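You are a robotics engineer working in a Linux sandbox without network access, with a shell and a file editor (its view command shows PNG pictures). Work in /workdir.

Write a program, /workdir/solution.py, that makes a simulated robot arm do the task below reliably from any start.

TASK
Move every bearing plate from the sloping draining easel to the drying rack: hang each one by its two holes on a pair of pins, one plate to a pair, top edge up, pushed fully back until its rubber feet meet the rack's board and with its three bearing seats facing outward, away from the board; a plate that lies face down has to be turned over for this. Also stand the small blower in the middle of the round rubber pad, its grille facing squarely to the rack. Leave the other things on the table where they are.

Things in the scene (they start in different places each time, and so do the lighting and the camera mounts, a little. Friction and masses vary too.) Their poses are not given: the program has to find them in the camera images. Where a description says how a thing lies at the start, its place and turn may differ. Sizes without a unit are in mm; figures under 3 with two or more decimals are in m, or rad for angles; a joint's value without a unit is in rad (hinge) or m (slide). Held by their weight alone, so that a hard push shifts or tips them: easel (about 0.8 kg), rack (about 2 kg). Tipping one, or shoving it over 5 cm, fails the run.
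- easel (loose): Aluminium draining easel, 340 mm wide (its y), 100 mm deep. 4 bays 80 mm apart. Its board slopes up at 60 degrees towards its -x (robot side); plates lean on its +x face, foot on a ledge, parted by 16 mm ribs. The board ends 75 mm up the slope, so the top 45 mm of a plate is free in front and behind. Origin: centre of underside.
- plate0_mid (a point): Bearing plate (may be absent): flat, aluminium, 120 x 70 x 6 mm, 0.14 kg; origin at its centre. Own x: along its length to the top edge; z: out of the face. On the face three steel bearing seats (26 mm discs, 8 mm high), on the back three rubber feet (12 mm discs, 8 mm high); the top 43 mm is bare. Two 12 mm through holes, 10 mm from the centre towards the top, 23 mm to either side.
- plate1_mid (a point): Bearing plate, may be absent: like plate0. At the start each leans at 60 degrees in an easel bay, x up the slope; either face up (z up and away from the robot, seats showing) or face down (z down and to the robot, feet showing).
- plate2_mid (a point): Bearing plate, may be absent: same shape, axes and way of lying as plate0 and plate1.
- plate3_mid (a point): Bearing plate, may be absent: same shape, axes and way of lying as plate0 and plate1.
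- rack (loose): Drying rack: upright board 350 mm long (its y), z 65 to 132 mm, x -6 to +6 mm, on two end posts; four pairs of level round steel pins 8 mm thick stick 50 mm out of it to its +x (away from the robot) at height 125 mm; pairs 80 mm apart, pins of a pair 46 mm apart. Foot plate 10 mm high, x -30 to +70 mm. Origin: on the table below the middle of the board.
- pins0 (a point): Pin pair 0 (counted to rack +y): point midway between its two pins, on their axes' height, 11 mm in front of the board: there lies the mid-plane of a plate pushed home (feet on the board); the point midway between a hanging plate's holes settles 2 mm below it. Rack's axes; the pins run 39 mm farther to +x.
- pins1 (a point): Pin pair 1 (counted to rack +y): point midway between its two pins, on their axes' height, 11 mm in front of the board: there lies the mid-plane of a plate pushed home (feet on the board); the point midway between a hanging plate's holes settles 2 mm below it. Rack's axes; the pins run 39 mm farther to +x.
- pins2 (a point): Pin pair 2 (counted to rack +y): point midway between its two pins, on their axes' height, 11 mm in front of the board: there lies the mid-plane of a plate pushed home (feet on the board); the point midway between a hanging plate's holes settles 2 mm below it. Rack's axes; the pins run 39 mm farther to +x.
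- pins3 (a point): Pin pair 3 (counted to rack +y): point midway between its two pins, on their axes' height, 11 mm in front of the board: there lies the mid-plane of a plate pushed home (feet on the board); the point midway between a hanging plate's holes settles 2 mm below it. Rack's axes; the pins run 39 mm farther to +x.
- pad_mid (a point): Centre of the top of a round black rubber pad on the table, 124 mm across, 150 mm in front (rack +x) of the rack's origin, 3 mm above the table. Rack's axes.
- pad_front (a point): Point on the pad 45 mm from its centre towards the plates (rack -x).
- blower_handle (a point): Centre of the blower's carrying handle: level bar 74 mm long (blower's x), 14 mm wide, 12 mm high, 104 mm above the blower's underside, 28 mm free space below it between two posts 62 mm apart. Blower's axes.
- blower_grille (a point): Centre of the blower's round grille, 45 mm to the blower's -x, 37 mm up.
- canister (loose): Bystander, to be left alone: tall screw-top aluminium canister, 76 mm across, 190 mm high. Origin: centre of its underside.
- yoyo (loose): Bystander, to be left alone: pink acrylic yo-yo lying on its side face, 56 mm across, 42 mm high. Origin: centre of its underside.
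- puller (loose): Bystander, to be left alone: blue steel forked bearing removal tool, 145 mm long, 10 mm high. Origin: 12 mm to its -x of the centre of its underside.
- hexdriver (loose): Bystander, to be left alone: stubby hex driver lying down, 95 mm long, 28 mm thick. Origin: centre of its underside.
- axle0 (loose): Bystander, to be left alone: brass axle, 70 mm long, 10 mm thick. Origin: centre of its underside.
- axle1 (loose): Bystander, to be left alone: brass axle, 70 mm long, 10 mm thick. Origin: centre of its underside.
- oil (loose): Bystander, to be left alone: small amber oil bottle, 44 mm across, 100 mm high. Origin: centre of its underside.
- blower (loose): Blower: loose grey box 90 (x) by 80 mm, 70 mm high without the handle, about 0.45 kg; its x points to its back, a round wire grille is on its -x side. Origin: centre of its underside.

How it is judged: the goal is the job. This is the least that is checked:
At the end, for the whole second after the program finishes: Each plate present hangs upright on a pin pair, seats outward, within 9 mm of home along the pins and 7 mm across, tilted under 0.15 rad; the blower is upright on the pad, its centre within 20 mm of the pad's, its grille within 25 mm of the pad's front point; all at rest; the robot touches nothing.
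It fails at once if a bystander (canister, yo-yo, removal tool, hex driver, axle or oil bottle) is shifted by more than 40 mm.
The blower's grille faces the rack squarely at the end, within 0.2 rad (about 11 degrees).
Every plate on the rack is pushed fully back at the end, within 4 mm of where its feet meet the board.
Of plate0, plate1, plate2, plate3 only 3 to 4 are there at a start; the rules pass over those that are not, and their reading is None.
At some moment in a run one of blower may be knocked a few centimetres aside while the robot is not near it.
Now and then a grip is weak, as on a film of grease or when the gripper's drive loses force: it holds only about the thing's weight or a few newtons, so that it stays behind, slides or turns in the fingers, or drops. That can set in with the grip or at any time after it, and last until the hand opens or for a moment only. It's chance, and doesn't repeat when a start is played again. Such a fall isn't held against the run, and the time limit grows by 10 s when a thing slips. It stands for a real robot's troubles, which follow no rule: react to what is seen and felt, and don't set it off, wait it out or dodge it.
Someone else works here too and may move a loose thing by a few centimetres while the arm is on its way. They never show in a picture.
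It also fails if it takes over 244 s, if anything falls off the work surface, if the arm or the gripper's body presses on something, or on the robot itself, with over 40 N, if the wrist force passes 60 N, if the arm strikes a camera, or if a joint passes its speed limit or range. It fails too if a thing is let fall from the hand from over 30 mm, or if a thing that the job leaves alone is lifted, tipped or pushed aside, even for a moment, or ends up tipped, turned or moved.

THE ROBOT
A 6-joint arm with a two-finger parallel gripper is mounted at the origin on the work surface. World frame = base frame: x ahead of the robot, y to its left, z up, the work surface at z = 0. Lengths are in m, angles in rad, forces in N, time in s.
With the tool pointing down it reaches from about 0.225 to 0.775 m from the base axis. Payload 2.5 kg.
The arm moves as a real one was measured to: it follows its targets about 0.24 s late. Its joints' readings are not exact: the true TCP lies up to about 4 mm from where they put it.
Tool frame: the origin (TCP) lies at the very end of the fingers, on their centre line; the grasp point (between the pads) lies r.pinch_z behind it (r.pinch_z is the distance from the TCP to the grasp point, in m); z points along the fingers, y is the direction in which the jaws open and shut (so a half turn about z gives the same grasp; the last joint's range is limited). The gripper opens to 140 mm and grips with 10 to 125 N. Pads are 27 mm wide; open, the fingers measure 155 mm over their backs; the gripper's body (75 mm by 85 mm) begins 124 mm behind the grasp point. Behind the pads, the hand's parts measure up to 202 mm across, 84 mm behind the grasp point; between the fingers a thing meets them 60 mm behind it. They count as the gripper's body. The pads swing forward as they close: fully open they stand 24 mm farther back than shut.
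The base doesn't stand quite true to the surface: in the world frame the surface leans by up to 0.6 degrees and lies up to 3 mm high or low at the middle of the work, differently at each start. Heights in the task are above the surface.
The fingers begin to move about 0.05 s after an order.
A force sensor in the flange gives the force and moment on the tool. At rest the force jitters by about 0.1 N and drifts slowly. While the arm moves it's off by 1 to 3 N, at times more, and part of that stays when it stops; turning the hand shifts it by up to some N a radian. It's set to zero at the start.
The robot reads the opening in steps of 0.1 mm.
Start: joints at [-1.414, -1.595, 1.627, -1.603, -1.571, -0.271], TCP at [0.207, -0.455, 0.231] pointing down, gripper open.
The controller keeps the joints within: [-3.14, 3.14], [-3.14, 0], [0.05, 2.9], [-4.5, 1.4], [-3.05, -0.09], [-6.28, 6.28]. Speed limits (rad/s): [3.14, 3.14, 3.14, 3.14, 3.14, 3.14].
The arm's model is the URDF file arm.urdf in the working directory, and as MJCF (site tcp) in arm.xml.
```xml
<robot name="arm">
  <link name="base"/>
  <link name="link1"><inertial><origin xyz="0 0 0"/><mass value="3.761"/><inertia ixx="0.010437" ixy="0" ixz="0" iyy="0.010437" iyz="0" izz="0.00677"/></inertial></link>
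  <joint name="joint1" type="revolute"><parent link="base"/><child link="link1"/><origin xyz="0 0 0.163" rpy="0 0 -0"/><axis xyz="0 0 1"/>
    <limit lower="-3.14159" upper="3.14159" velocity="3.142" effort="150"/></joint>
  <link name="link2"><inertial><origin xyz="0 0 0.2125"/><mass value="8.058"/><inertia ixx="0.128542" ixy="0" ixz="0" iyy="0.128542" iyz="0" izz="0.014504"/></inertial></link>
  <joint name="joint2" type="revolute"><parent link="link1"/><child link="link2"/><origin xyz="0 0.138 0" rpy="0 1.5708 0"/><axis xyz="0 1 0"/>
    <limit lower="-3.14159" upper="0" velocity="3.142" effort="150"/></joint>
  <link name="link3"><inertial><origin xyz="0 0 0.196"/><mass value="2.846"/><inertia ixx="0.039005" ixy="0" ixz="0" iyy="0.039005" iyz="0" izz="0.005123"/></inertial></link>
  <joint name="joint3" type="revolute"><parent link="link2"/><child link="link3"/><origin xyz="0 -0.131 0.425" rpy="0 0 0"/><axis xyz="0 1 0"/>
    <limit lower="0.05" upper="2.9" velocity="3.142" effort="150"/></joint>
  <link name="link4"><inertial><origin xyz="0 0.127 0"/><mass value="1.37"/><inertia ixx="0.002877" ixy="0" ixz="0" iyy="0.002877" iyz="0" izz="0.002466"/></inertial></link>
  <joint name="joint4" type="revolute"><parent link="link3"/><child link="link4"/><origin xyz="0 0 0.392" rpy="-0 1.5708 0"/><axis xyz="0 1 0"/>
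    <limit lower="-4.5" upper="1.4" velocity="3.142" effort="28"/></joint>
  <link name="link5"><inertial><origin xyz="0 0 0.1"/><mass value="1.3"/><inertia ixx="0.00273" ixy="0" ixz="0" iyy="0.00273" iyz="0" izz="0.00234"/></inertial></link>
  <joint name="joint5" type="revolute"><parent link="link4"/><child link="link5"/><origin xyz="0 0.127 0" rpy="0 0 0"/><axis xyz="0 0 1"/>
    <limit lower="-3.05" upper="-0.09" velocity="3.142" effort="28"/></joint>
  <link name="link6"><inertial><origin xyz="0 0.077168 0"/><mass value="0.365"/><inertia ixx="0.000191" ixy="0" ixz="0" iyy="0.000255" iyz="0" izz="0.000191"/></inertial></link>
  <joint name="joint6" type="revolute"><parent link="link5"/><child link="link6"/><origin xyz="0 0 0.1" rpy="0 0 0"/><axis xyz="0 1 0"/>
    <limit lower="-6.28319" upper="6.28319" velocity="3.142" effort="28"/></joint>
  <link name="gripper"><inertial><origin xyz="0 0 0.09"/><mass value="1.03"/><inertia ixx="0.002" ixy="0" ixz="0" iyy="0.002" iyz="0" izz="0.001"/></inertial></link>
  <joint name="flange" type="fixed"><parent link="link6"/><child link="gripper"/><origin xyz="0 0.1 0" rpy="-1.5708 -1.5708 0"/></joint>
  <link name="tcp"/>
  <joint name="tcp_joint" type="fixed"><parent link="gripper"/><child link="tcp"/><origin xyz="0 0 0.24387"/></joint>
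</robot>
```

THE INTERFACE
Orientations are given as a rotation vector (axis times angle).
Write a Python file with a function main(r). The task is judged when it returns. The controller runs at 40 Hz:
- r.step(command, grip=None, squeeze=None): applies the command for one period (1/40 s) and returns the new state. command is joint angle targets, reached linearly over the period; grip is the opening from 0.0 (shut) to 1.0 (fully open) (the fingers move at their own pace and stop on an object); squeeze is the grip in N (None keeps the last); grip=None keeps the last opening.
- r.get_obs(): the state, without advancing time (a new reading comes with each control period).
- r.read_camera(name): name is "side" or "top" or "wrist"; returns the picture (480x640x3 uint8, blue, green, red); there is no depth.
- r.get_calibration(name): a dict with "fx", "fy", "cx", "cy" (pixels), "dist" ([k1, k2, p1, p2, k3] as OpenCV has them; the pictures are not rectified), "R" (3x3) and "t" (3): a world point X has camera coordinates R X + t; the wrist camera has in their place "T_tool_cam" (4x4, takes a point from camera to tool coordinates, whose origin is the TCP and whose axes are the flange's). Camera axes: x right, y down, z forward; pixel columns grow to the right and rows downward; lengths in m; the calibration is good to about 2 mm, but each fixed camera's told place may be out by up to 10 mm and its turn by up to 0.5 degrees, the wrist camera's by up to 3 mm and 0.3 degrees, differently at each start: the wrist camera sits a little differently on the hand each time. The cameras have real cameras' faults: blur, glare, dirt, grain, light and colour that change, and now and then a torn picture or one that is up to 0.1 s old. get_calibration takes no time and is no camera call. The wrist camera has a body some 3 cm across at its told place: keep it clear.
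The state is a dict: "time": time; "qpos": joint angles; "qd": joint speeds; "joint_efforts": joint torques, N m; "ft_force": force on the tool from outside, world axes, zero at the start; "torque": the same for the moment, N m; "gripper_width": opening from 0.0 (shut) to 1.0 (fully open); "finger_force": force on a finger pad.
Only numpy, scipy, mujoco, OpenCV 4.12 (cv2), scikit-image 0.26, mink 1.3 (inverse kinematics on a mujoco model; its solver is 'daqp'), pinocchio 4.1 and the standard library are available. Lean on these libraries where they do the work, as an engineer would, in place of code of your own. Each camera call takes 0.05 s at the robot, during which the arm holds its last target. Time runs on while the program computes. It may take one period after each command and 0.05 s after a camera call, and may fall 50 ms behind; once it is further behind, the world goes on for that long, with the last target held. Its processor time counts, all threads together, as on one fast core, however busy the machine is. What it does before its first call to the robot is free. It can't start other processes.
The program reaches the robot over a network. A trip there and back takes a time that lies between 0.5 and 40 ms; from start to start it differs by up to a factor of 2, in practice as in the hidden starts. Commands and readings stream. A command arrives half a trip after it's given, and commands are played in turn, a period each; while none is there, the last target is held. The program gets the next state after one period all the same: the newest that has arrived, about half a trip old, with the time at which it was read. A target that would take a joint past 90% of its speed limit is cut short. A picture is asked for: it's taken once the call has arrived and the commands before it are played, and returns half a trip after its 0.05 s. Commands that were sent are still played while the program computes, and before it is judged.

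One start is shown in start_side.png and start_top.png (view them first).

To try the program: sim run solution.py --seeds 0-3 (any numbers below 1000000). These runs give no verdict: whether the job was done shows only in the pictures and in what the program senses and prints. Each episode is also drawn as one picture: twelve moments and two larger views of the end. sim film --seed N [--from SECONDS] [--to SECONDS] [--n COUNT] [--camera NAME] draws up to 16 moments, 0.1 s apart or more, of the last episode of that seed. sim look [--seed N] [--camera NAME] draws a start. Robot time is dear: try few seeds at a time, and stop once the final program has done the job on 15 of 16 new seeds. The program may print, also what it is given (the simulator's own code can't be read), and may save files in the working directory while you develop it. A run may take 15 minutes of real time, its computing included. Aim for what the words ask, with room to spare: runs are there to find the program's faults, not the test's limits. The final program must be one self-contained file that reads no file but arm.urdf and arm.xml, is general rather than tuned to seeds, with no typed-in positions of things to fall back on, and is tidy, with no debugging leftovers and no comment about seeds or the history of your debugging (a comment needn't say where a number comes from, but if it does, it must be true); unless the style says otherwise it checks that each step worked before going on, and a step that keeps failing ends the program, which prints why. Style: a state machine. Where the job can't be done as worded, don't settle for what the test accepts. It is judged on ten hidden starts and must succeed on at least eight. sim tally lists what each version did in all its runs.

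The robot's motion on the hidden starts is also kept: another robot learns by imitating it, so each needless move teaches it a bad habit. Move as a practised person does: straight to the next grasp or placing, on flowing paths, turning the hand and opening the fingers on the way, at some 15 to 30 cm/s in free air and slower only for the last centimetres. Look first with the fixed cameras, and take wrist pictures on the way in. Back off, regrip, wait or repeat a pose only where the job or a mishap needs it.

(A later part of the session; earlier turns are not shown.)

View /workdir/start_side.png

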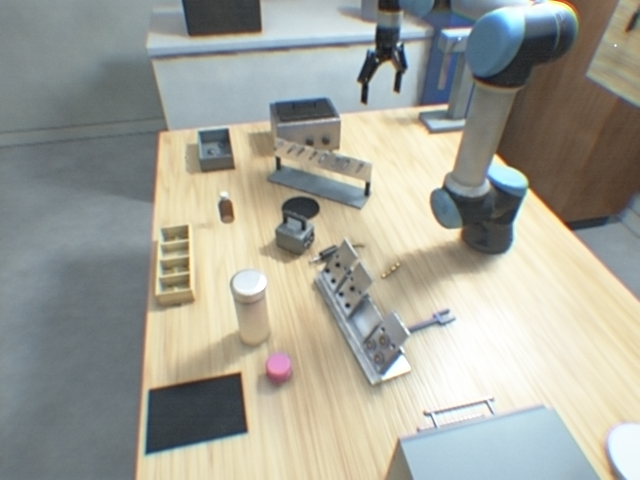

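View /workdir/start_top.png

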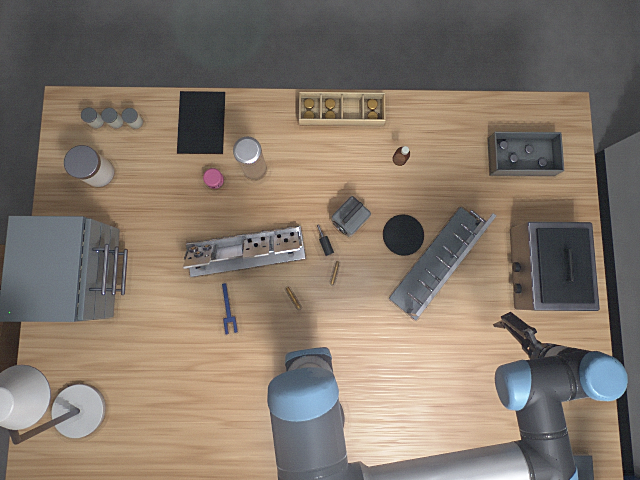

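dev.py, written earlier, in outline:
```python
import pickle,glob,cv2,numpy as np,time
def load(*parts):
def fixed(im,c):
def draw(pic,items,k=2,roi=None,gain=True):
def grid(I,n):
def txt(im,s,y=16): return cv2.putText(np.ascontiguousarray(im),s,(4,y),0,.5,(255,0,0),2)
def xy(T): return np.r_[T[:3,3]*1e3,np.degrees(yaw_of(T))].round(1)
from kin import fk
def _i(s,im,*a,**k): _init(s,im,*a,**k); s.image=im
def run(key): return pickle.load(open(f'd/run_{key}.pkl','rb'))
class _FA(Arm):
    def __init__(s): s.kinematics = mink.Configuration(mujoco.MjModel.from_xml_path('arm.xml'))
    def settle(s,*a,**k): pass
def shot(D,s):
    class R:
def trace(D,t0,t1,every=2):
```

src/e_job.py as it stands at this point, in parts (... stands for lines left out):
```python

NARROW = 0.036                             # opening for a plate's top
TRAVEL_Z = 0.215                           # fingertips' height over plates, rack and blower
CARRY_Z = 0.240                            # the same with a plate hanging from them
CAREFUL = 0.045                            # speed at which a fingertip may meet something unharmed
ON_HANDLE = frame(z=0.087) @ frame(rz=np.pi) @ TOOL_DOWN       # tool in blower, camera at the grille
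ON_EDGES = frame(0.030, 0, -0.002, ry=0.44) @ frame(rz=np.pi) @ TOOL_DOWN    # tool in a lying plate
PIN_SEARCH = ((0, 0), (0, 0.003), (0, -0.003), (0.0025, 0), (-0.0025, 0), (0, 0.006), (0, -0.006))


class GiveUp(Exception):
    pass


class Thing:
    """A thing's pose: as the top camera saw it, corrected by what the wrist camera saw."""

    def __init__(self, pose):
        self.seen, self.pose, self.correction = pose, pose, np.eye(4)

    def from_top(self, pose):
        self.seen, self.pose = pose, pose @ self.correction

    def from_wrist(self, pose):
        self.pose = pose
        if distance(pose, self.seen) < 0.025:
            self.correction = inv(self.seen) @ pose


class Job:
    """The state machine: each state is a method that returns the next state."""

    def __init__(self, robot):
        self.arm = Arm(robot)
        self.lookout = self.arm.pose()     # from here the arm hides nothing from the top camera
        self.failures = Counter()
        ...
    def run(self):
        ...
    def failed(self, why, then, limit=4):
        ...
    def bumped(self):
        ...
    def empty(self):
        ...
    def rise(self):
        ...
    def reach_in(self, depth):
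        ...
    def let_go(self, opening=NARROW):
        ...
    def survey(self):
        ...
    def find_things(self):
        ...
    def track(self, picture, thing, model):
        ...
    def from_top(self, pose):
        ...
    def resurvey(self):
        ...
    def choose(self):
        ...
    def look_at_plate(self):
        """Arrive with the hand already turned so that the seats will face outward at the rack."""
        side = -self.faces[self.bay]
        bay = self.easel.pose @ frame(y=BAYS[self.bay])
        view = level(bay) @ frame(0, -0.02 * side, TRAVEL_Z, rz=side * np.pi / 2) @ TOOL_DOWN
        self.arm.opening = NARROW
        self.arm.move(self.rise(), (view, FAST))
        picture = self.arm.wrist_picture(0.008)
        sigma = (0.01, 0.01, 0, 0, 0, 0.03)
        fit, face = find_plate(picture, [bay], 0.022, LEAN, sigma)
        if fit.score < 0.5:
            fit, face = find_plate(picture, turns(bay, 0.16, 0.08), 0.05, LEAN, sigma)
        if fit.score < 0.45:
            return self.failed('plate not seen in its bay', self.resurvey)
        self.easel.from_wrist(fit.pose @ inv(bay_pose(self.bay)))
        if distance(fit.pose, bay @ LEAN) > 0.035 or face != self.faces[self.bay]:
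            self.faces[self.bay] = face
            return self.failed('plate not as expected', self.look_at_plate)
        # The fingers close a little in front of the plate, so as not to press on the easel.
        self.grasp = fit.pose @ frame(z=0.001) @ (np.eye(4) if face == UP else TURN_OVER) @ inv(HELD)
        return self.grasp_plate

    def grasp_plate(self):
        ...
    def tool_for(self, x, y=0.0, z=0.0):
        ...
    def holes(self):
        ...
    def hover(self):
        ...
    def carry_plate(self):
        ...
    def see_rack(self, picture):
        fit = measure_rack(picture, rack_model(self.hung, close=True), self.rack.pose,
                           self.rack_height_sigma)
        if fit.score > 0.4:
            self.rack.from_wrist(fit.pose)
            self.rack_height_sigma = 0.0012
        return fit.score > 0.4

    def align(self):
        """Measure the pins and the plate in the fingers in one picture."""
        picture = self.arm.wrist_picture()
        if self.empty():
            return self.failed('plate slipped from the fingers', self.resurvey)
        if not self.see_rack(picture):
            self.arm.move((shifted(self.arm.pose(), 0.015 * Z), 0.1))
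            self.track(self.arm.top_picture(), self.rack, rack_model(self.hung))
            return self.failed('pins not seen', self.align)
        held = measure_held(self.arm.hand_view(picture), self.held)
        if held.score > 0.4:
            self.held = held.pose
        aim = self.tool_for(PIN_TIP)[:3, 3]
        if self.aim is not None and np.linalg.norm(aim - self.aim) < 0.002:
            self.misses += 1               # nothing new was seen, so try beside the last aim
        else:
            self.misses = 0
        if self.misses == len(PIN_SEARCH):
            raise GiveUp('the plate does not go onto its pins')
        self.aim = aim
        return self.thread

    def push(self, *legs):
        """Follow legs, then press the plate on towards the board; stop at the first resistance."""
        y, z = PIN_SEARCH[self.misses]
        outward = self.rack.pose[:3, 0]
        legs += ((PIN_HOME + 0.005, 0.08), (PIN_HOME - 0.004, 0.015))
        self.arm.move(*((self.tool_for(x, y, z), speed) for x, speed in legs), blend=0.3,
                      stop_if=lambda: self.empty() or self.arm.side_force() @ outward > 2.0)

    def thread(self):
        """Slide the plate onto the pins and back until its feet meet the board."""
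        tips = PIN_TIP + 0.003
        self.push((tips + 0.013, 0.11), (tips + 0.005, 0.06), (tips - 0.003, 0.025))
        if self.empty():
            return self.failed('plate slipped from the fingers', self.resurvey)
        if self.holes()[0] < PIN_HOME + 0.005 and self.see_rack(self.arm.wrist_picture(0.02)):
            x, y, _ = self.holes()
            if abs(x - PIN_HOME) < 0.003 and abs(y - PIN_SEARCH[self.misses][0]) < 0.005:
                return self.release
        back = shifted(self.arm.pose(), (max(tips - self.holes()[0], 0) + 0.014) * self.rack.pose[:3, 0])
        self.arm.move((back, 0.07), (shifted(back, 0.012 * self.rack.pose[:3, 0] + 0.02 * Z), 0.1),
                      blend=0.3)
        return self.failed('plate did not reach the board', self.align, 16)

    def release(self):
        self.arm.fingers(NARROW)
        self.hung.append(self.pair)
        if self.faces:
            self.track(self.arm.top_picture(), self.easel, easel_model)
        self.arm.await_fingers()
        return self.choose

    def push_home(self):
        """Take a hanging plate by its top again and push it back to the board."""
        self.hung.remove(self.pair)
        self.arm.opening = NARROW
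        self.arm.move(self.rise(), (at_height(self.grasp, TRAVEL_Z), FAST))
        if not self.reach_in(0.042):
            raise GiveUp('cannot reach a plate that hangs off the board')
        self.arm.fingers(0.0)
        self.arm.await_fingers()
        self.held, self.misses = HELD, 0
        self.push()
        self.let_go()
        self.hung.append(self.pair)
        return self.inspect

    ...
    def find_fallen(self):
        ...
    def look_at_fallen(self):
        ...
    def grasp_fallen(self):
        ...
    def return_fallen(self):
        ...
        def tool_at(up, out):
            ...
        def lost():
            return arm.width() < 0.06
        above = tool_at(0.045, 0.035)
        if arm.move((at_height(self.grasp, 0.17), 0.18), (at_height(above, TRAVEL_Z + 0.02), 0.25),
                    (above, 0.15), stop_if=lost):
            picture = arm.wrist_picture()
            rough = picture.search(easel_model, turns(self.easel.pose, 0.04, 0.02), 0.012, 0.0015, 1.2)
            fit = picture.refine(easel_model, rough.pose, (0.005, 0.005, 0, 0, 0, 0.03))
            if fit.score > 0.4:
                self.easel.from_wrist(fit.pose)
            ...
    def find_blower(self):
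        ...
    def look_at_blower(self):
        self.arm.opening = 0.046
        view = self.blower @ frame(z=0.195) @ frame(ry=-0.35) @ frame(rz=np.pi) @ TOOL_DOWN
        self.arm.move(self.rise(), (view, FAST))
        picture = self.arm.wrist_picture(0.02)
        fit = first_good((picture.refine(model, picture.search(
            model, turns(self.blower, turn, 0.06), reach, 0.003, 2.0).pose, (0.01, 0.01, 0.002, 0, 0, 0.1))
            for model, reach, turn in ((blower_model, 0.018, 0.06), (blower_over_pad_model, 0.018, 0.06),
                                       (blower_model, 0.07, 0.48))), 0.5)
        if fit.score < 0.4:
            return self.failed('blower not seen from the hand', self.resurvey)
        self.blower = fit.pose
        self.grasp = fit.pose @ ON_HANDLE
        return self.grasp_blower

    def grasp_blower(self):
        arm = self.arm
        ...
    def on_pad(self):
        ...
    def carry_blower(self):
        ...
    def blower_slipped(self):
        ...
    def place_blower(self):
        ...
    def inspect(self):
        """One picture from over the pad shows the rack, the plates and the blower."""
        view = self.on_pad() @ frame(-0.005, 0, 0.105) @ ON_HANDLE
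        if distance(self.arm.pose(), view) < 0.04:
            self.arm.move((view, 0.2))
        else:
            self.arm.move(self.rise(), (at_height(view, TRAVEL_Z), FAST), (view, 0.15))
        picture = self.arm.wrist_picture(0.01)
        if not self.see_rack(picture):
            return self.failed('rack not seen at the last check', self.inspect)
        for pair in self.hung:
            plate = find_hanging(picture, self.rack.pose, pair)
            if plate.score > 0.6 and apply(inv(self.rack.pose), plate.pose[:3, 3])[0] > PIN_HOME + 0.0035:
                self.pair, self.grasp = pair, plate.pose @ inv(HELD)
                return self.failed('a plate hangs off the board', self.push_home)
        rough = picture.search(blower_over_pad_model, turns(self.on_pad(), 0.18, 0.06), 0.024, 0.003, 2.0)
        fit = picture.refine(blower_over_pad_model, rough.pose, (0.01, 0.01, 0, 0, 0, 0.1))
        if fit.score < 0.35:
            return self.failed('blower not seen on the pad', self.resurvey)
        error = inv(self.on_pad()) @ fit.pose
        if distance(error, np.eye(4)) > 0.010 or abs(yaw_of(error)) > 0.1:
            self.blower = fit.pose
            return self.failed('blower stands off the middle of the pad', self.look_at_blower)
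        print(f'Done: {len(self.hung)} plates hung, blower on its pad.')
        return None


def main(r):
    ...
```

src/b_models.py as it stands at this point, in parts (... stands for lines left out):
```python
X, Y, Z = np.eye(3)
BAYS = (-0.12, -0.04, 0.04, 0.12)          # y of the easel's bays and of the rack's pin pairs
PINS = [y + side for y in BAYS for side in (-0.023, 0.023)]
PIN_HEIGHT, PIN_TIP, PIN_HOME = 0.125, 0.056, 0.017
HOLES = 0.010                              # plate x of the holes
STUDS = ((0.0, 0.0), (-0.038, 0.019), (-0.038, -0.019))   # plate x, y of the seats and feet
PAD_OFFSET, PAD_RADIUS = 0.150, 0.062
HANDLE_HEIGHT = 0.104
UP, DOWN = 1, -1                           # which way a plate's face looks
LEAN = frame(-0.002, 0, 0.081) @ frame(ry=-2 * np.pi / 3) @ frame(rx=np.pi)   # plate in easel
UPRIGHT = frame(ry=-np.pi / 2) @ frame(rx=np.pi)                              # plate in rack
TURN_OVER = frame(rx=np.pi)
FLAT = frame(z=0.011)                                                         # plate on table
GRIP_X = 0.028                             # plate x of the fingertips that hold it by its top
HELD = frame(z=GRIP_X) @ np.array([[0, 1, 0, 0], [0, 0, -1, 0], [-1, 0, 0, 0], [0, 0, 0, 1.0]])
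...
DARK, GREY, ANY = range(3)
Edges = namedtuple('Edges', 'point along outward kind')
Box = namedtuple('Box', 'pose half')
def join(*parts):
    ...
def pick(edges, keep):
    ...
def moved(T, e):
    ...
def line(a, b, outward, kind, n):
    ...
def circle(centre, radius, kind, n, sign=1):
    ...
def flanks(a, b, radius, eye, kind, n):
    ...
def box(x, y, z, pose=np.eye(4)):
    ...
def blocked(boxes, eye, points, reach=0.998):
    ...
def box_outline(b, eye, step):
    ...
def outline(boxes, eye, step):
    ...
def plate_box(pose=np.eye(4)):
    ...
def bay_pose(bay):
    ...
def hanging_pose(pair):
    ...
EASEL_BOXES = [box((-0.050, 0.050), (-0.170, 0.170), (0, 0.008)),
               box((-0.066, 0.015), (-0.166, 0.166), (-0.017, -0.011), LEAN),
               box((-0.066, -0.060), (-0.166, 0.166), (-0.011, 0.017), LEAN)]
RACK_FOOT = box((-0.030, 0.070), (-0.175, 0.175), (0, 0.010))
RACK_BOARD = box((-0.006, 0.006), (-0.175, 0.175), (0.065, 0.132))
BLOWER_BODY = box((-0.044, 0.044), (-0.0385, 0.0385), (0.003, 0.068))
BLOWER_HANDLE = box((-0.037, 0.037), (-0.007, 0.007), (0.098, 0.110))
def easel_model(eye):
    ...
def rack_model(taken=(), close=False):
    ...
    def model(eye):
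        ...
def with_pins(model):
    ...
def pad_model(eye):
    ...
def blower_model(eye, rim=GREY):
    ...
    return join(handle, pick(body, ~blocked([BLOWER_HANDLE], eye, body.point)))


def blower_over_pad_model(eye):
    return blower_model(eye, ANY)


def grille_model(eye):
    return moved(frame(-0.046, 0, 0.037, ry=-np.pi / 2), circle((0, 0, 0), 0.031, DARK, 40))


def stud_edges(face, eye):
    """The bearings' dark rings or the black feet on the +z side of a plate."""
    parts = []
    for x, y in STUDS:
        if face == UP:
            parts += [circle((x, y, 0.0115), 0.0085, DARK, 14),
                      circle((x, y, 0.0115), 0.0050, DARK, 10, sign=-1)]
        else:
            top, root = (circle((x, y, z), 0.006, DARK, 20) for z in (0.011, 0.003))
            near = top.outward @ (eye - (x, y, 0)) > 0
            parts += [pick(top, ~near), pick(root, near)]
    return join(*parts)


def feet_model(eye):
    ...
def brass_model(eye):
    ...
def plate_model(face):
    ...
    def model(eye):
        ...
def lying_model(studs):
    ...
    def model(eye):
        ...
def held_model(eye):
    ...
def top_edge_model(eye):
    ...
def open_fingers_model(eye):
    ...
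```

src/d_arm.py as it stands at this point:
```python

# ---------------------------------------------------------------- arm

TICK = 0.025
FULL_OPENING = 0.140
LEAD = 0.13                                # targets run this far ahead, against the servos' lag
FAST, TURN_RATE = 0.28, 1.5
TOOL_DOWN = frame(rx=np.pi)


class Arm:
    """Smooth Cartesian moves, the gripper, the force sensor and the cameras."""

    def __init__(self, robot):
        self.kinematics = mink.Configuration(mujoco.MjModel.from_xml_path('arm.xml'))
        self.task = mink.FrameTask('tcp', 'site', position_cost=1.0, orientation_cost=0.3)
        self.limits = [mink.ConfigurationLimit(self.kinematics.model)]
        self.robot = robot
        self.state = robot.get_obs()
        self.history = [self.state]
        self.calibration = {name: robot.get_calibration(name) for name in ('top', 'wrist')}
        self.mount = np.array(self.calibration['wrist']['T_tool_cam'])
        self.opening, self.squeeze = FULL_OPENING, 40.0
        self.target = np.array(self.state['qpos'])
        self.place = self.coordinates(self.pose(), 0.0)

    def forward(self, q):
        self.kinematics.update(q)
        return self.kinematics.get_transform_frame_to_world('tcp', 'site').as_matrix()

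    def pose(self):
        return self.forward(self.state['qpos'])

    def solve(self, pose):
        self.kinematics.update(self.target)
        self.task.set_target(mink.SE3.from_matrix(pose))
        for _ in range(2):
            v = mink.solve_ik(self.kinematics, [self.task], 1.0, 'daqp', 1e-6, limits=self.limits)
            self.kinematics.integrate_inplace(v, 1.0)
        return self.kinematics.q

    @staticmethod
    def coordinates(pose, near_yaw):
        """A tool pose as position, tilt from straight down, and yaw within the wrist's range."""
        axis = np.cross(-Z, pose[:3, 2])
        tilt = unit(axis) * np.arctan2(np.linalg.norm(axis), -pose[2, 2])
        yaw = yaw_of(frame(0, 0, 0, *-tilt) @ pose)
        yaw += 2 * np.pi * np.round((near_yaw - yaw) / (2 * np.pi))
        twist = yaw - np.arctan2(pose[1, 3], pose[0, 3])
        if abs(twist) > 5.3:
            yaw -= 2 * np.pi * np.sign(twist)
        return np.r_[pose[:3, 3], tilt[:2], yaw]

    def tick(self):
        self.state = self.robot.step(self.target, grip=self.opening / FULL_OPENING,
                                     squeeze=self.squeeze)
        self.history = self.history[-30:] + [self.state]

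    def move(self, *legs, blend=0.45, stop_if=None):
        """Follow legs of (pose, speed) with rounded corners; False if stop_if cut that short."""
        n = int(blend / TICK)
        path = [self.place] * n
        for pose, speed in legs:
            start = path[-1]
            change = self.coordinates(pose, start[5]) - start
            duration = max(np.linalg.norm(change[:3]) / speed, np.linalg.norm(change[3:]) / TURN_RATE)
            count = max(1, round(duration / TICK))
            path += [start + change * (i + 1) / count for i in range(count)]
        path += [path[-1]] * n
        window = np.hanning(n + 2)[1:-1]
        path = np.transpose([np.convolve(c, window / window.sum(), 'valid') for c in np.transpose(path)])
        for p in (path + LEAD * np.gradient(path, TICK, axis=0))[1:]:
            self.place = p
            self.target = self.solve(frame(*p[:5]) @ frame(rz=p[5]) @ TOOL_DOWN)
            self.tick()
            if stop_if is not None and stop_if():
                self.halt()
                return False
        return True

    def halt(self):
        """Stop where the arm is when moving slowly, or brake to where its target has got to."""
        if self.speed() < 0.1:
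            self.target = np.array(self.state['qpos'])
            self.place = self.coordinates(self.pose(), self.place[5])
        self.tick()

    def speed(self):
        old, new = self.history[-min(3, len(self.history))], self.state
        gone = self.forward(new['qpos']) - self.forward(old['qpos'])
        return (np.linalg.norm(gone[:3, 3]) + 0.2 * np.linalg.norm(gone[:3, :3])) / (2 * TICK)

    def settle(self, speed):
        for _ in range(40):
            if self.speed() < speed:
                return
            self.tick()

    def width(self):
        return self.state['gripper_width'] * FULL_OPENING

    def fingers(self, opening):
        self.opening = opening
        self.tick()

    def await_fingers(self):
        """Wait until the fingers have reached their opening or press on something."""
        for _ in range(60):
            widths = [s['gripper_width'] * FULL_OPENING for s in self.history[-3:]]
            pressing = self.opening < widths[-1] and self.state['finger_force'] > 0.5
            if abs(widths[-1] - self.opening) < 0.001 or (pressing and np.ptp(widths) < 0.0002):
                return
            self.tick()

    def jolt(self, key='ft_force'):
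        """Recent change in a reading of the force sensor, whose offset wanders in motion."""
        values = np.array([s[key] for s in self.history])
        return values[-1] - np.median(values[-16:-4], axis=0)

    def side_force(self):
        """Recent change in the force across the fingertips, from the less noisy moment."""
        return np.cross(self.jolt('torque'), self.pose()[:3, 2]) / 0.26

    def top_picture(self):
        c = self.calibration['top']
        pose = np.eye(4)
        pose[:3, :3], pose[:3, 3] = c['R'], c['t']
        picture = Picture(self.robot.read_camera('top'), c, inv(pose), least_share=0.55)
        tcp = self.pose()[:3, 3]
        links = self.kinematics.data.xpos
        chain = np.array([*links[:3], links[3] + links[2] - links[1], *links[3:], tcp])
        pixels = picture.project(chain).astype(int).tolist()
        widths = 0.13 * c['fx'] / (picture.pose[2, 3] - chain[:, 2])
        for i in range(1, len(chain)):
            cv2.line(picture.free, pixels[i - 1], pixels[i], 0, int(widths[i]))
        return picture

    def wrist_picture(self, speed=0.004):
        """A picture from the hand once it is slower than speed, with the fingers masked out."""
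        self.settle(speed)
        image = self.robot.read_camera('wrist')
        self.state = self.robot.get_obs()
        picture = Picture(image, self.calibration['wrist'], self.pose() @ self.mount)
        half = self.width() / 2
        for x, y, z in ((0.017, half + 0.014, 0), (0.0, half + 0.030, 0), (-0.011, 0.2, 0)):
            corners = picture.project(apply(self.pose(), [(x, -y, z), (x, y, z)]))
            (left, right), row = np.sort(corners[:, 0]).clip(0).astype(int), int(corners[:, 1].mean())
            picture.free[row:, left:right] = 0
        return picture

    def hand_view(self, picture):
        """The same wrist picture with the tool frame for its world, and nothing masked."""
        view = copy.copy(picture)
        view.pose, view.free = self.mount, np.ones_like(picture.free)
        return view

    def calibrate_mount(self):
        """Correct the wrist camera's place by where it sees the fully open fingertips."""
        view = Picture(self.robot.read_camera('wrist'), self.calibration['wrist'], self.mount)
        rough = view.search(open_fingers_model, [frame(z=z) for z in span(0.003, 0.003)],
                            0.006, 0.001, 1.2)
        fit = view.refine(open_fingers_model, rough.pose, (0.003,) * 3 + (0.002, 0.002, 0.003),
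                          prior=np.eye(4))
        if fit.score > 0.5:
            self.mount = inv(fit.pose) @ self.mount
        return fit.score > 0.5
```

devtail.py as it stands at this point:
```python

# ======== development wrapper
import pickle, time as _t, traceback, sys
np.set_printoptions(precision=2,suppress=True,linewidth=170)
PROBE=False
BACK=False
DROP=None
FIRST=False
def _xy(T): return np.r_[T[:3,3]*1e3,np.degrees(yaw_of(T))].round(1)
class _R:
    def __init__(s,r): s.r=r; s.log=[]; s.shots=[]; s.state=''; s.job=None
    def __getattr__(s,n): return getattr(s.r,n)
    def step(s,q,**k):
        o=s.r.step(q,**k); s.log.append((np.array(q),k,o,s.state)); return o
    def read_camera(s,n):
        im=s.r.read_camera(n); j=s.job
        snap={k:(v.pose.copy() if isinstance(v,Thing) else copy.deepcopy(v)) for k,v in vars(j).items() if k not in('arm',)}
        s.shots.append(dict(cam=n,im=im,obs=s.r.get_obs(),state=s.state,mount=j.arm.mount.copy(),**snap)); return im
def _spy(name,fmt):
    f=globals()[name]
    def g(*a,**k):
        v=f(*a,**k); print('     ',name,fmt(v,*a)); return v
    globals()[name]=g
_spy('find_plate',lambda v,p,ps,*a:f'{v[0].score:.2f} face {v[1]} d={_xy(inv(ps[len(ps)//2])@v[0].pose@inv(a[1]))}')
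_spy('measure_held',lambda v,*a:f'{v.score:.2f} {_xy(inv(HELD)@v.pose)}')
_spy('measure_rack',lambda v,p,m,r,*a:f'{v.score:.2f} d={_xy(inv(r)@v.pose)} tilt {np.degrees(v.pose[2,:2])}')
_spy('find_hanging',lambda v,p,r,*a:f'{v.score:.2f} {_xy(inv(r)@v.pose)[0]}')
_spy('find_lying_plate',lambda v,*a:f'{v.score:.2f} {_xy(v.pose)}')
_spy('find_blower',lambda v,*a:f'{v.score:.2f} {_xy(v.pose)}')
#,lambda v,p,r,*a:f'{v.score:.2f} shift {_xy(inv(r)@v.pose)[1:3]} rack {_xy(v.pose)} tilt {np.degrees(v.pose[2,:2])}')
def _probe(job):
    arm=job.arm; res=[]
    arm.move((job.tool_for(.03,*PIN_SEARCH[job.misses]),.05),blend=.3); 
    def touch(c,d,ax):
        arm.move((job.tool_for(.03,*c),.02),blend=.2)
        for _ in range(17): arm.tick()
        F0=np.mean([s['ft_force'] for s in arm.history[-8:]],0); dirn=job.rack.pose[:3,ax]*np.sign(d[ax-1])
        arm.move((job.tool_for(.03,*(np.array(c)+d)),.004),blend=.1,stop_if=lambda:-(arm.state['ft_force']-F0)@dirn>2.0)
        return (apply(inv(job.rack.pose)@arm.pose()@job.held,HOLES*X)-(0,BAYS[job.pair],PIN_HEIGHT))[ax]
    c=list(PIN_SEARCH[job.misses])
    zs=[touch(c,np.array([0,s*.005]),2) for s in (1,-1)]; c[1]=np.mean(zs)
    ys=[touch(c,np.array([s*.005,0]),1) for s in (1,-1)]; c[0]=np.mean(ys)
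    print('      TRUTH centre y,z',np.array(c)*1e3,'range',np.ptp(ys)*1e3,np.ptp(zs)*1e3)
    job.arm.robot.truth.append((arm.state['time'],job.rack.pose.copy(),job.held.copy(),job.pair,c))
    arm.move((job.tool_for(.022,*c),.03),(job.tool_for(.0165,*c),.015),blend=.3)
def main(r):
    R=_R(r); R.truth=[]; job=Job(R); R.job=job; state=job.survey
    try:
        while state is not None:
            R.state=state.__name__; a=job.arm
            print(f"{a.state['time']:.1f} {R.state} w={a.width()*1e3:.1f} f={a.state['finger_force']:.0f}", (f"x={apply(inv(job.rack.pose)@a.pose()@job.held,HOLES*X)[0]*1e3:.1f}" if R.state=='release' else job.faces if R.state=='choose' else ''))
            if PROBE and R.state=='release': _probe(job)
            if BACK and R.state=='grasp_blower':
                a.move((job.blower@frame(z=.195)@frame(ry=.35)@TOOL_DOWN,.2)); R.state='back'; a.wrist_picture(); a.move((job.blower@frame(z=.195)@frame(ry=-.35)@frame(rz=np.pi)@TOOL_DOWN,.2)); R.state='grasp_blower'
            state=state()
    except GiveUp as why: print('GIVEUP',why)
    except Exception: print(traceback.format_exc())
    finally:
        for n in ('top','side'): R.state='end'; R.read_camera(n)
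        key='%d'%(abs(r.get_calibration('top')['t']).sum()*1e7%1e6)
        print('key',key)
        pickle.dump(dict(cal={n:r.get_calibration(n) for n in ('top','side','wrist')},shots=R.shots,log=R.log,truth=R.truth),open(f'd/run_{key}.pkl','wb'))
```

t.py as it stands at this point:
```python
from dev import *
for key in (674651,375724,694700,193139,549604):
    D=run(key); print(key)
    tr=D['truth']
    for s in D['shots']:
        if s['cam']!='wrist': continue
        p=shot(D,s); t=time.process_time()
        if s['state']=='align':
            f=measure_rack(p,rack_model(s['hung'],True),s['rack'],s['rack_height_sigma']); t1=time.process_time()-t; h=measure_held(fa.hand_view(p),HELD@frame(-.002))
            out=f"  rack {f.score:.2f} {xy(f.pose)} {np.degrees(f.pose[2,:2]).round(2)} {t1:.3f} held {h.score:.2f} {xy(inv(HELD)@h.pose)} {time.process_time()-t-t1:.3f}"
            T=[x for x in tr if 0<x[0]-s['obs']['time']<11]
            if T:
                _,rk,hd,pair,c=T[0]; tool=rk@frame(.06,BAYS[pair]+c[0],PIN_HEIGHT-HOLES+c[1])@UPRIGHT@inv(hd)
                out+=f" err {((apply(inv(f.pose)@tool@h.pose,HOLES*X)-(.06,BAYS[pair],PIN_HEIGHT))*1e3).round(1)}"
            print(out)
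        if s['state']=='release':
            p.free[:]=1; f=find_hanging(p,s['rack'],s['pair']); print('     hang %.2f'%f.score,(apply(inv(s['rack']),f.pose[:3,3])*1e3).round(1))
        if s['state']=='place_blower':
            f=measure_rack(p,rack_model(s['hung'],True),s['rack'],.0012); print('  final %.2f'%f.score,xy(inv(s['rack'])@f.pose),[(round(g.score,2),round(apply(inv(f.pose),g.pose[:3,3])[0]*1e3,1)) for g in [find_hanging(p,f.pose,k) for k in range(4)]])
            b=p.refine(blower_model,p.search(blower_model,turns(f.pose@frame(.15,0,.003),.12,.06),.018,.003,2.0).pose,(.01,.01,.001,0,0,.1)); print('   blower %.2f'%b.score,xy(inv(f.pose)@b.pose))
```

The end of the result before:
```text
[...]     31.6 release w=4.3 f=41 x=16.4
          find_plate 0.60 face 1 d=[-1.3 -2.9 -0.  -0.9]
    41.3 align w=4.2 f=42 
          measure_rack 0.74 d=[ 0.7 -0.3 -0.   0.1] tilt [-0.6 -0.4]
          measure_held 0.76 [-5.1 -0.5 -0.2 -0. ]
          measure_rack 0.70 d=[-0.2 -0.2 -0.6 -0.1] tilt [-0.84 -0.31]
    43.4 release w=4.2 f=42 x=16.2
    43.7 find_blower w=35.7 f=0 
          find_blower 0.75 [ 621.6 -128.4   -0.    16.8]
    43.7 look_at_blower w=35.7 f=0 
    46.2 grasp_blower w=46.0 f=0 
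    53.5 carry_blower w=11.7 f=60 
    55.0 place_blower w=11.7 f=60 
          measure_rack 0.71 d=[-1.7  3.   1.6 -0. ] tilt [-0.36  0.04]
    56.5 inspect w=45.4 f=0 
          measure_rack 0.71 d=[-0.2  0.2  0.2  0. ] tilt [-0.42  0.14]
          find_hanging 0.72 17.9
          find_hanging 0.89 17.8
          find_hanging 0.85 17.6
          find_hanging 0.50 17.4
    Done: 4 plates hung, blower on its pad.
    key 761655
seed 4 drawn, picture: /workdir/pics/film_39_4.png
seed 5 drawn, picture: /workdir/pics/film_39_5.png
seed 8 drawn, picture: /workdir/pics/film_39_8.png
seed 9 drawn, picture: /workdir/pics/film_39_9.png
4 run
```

```bash
cd /workdir; cat > t.py <<'E'
from dev import *
I=[];J=[]
D=run(749199)
for s in [s for s in D['shots'] if s['state']=='align']:
    if len(I) in (3,4,5,6,7) and s['obs']['time']<38: continue
    v=fa.hand_view(shot(D,s)); f=measure_held(v,HELD)
    I.append(txt(np.vstack([draw(v,[(held_model,f.pose)],6,r) for r in ((280,192,330,268),(280,340,330,390))]),'%.1f'%(xy(inv(HELD)@f.pose)[0])))
s=[s for s in D['shots'] if s['state']=='grasp_plate' and s['cam']=='wrist'][1]; v=fa.hand_view(shot(D,s))
I.append(np.vstack([draw(v,[],6,r) for r in ((280,192,330,268),(280,340,330,390))]))
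cv2.imwrite('m0.png',grid(I,7))
for st in ('look_at_blower','back'):
  for key in (549604,289813,749199,761655):
    D=run(key); s=[s for s in D['shots'] if s['state']==st][-1]; p=shot(D,s); J.append(draw(p,[],4,(250,85,360,150)))
cv2.imwrite('m1.png',grid(J,4))
D=run(749199); cv2.imwrite('m2.png',np.vstack([speedplot(D,0,25),speedplot(run(289813),0,21.5),speedplot(run(289813),44)]))
E
python t.py
```

View /workdir/m0.png

View /workdir/m1.png

View /workdir/m2.png

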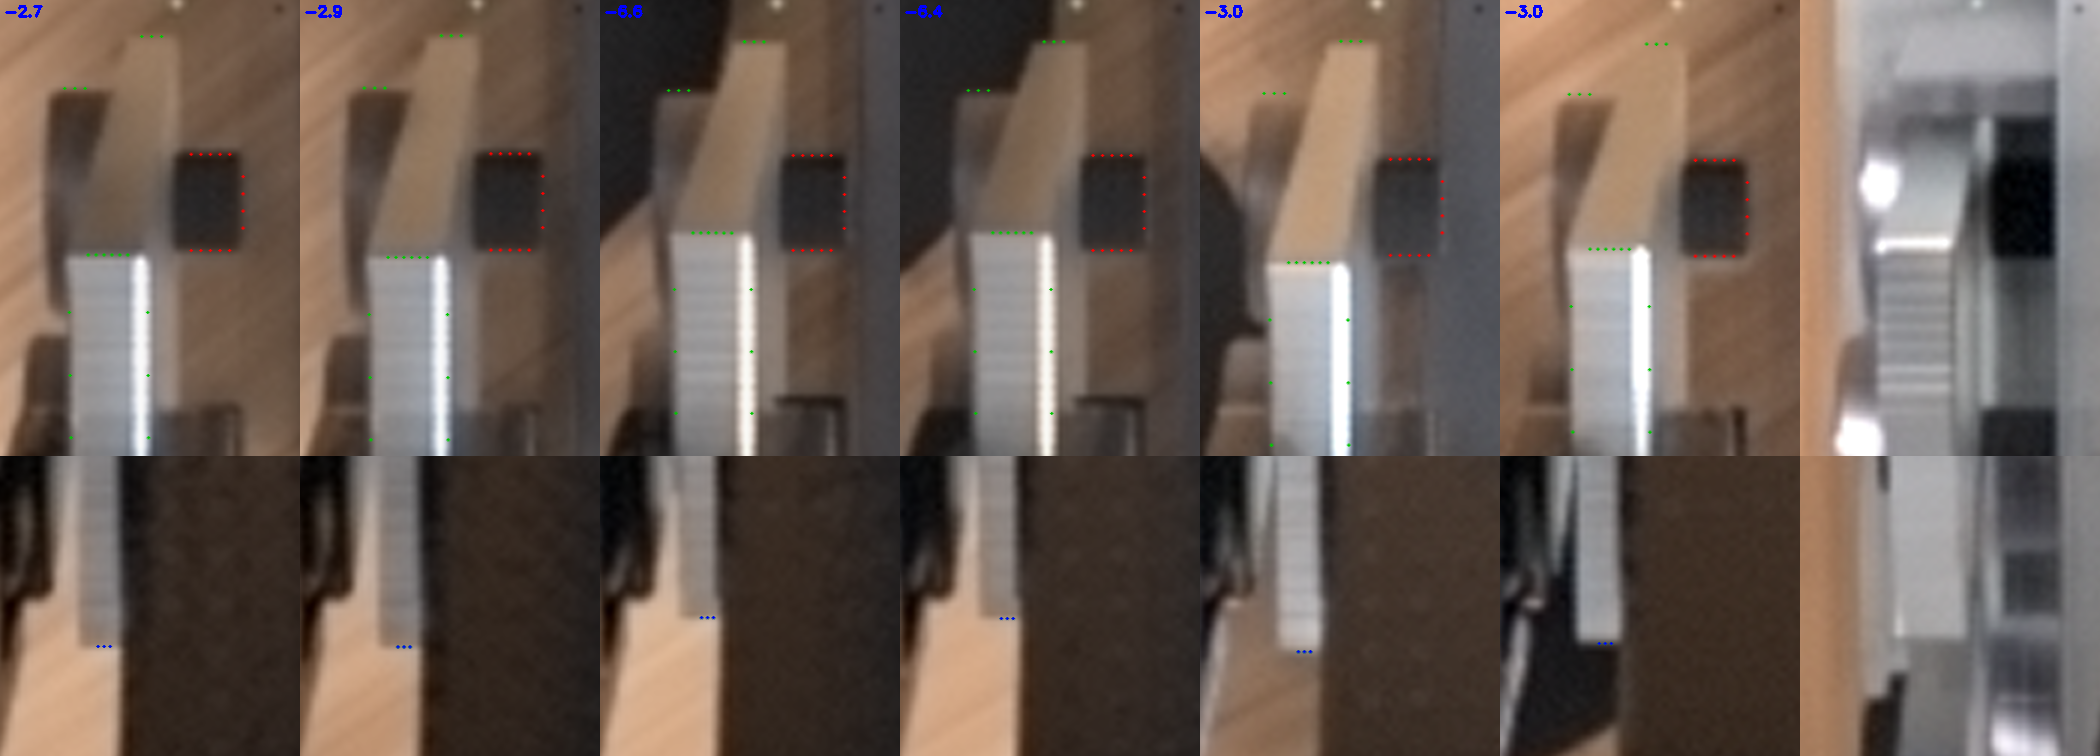

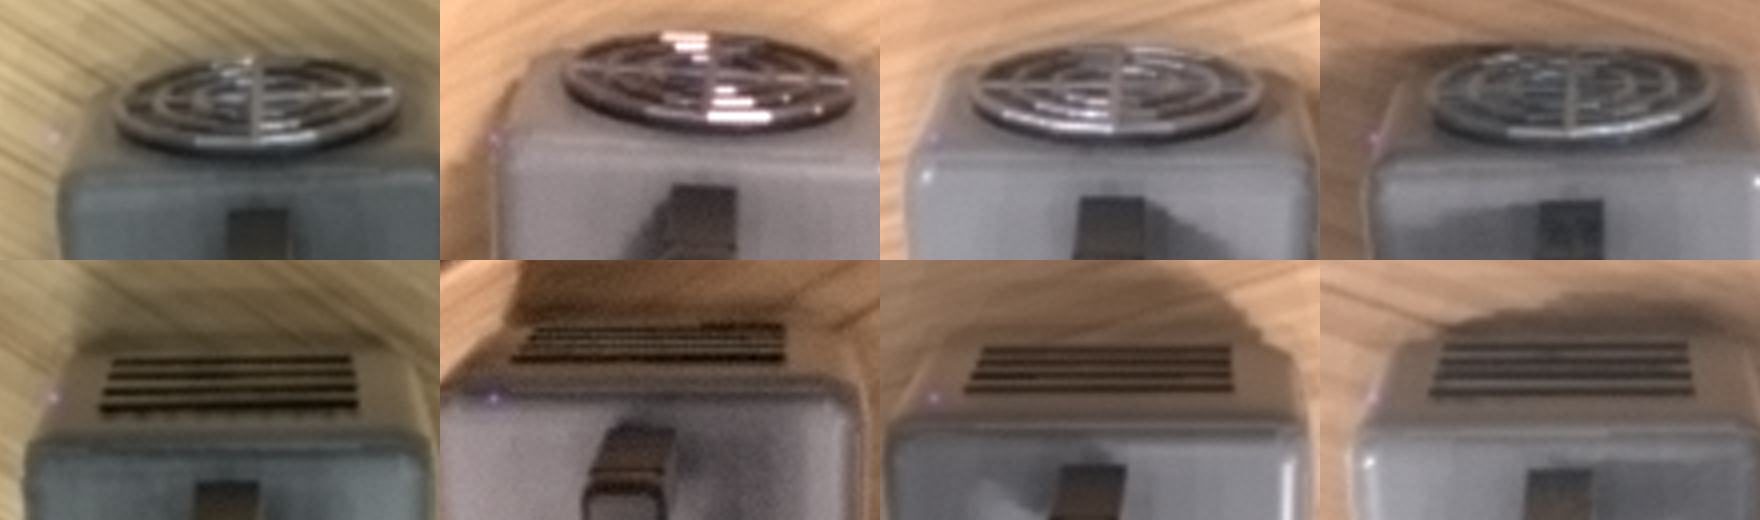

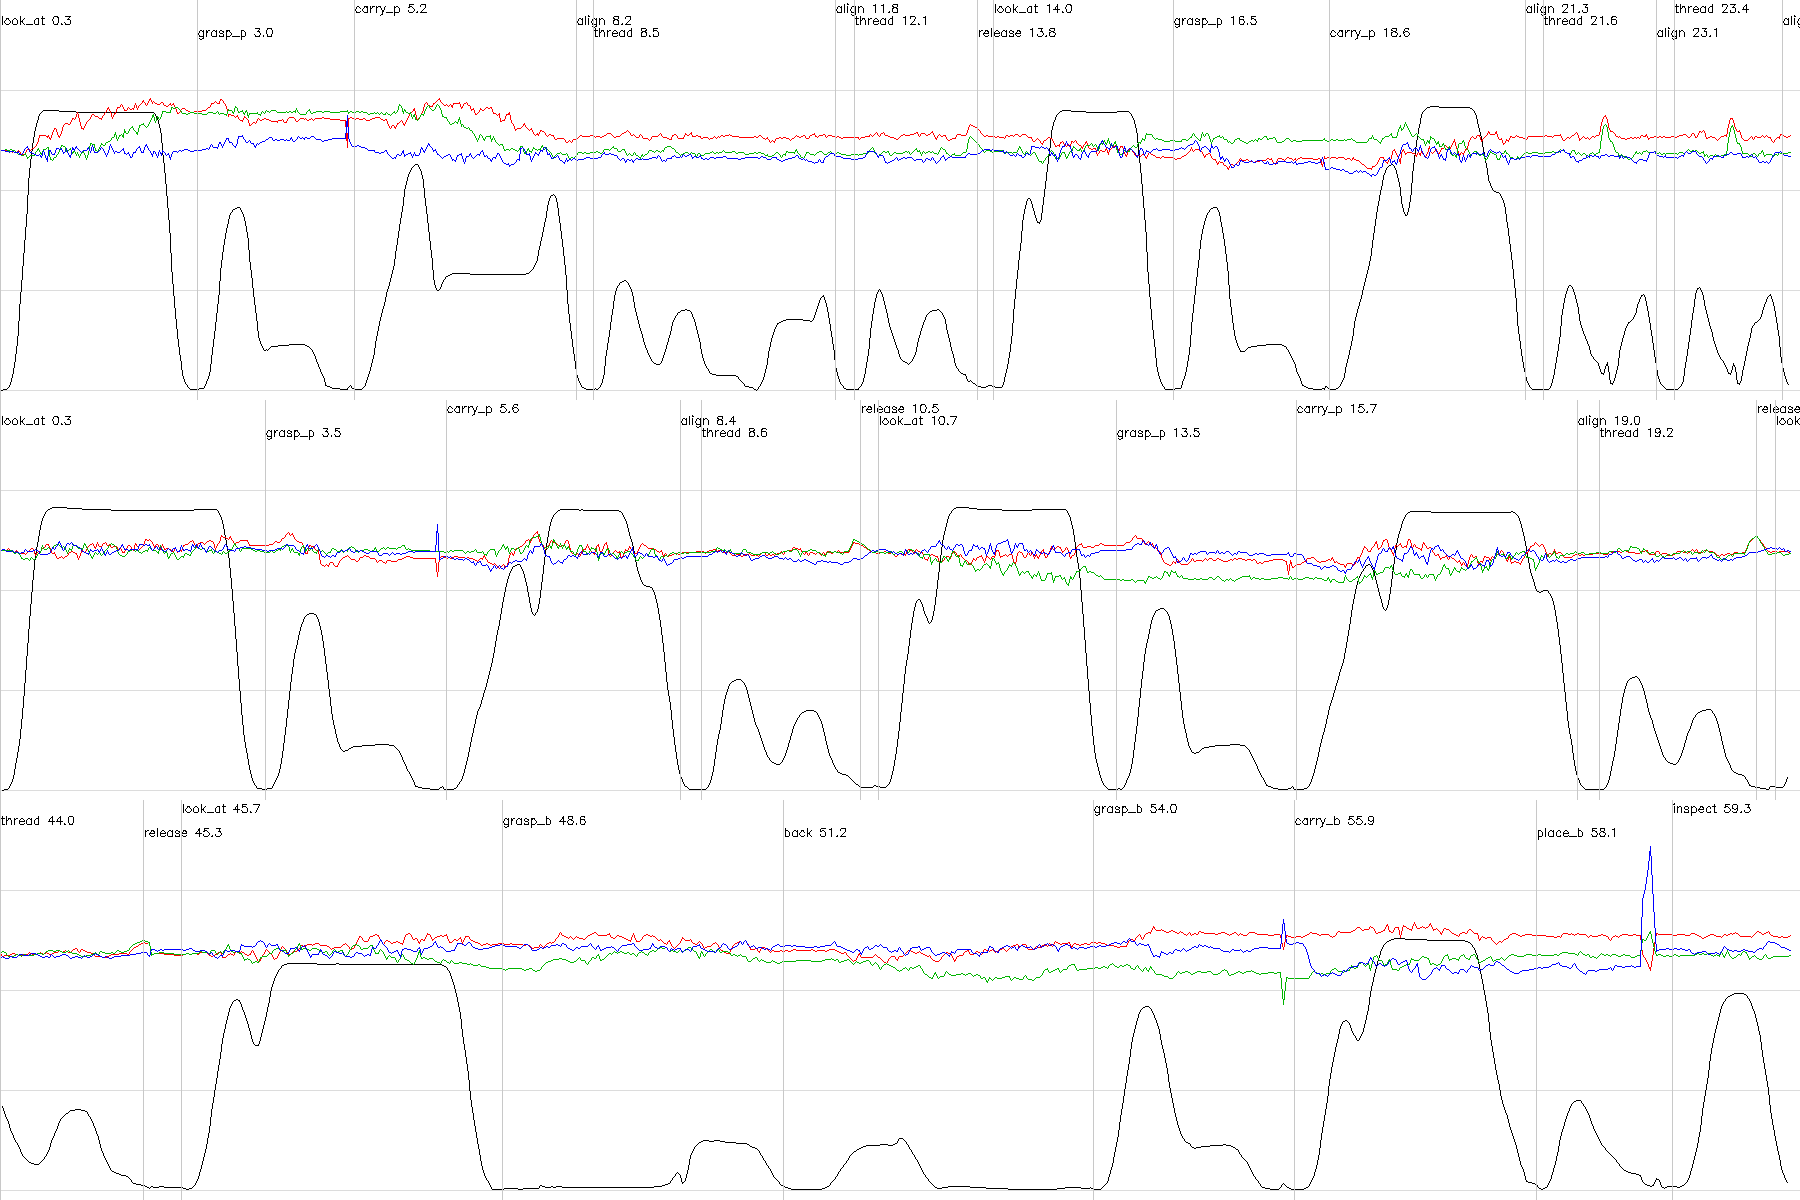

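```bash
cd /workdir; python - <<'E'
s=open('src/e_job.py').read()
a=s.index("class Thing"); b=s.index("class Job")
s=s[:a]+'''class Thing:
    """A thing's best known pose, which the wrist camera sets and the top camera watches."""

    def __init__(self, pose):
        self.pose = self.seen = pose
        self.correction = np.eye(4)        # from the top camera's pose to the wrist camera's

    def from_top(self, seen):
        if distance(seen, self.seen) < 0.003 and abs(yaw_of(inv(seen) @ self.seen)) < 0.02:
            self.correction = inv(seen) @ self.pose
        else:
            self.pose = at_height(seen @ self.correction, self.pose[2, 3])
        self.seen = seen


'''+s[b:]
s=s.replace("self.easel.from_wrist(fit.pose @ inv(bay_pose(self.bay)))","self.easel.pose = fit.pose @ inv(bay_pose(self.bay))").replace("self.rack.from_wrist(fit.pose)","self.rack.pose = fit.pose").replace("self.easel.from_wrist(fit.pose)","self.easel.pose = fit.pose")
s=s.replace("((0, 0), (0, 0.003), (0, -0.003),","((0, 0), (0, -0.0028), (0, 0.0028),").replace("(0, 0.006), (0, -0.006))","(0, -0.006), (0, 0.006))")
s=s.replace('''        if self.aim is not None and np.linalg.norm(aim - self.aim) < 0.002:
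''','''        if self.aim is not None and np.linalg.norm((aim - self.aim) @ self.rack.pose[:3, 1:3]) < 0.002:
''')
a=s.index("    def thread(self)"); b=s.index("    def release")
s=s[:a]+'''    def thread(self):
        """Slide the plate onto the pins and back until its feet meet the board."""
        self.push((AT_TIPS + 0.013, 0.11), (AT_TIPS + 0.005, 0.06), (AT_TIPS - 0.003, 0.022))
        return self.check_home

    def check_home(self):
        """The rack may have been moved meanwhile, so look before letting go."""
        if self.empty():
            return self.failed('plate slipped from the fingers', self.resurvey)
        if self.holes()[0] < AT_TIPS - 0.005 and self.see_rack(self.arm.wrist_picture(0.02)):
            x, y, _ = self.holes()
            on_pins = x < AT_TIPS - 0.005 and abs(y - PIN_SEARCH[self.misses][0]) < 0.005
            if on_pins and x < PIN_HOME + 0.002:
                return self.release
            if on_pins:
                return self.failed('plate not yet at the board', self.push_on)
        outward = self.rack.pose[:3, 0]
        back = shifted(self.arm.pose(), (max(AT_TIPS - self.holes()[0], 0) + 0.012) * outward)
        self.arm.move((back, 0.07), (shifted(back, 0.012 * outward + 0.02 * Z), 0.1), blend=0.3)
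        return self.failed('plate missed the pins', self.align, 12)

    def push_on(self):
        self.push()
        return self.check_home

'''+s[b:]
s=s.replace("        legs += ((PIN_HOME + 0.005, 0.08), (PIN_HOME - 0.004, 0.015))\n","""        if self.holes()[0] > PIN_HOME + 0.006:
            legs += ((PIN_HOME + 0.005, 0.08),)
        legs += ((PIN_HOME - 0.004, 0.015),)
""")
s=s.replace("PIN_SEARCH = (","AT_TIPS = PIN_TIP + 0.003                  # rack x of a plate whose back is at the pins' tips\nPIN_SEARCH = (")
s=s.replace('''        self.held, self.misses = HELD, 0
        self.push()
        self.let_go()
        self.hung.append(self.pair)
        return self.inspect
''','''        self.held, self.misses = HELD, 0
        self.push()
        self.let_go()
        self.hung.append(self.pair)
        return self.inspect
''')
s=s.replace('''        self.blower = fit.pose
        self.grasp = fit.pose @ ON_HANDLE
        return self.grasp_blower''','''        self.blower = fit.pose
        if not shows_grille(picture, fit.pose):
            self.blower = fit.pose @ frame(rz=np.pi)
            return self.failed('no grille on this end of the blower', self.look_at_blower)
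        self.grasp = fit.pose @ ON_HANDLE
        return self.grasp_blower''')
open('src/e_job.py','w').write(s)
s=open('src/b_models.py').read()
a=s.index("def grille_model"); b=s.index("def stud_edges"); s=s[:a]+s[b:]
open('src/b_models.py','w').write(s)
s=open('src/c_vision.py').read()
s+='''
def shows_grille(picture, blower):
    """Whether the blower's -x end has the grille's rings and spokes, not the back's level slits."""
    points = np.stack(np.meshgrid([-0.047], span(0.02, 0.001), 0.037 + span(0.015, 0.002)), -1)[:, 0]
    patch = cv2.remap(cv2.GaussianBlur(picture.light, (0, 0), 0.7), picture.project(apply(blower, points)),
                      None, cv2.INTER_LINEAR)
    sideways, upward = (np.abs(np.diff(patch, axis=a)).mean() for a in (0, 1))
    return sideways / upward

'''
open('src/c_vision.py','w').write(s)
s=open('src/d_arm.py').read()
s=s.replace('''            duration = max(np.linalg.norm(change[:3]) / speed, np.linalg.norm(change[3:]) / TURN_RATE)
''','''            swing = np.angle(complex(*pose[:2, 3]) / complex(*start[:2]))
            turn = np.linalg.norm([*change[3:5], change[5] - swing])     # as the wrist has to make it
            duration = max(np.linalg.norm(change[:3]) / speed, turn / TURN_RATE)
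''').replace("0.28, 1.5","0.28, 1.6")
open('src/d_arm.py','w').write(s)
s=open('devtail.py').read()
s=s.replace("    ys=[touch(c,np.array([s*.005,0]),1) for s in (1,-1)]; c[0]=np.mean(ys)\n","    ys=[0]\n")
open('devtail.py','w').write(s)
E
cat > t.py <<'E'
from dev import *
for key in (549604,289813,749199,761655,674651,375724,694700,193139):
    D=run(key); out=[]
    B=[s for s in D['shots'] if s['state'] in('grasp_blower','place_blower')][0]['blower']
    for st,T in (('look_at_blower',B),('back',B@frame(rz=np.pi))):
        for s in [s for s in D['shots'] if s['state']==st][-1:]: out.append(round(float(shows_grille(shot(D,s),T)),2))
    print(key,out)
E
python t.py
```

```text
549604 [0.83, 0.17]
289813 [0.8, 0.64]
749199 [0.86, 0.16]
761655 [1.2, 0.12]
674651 [1.3]
375724 [0.76]
694700 [1.11]
193139 [1.09]
```

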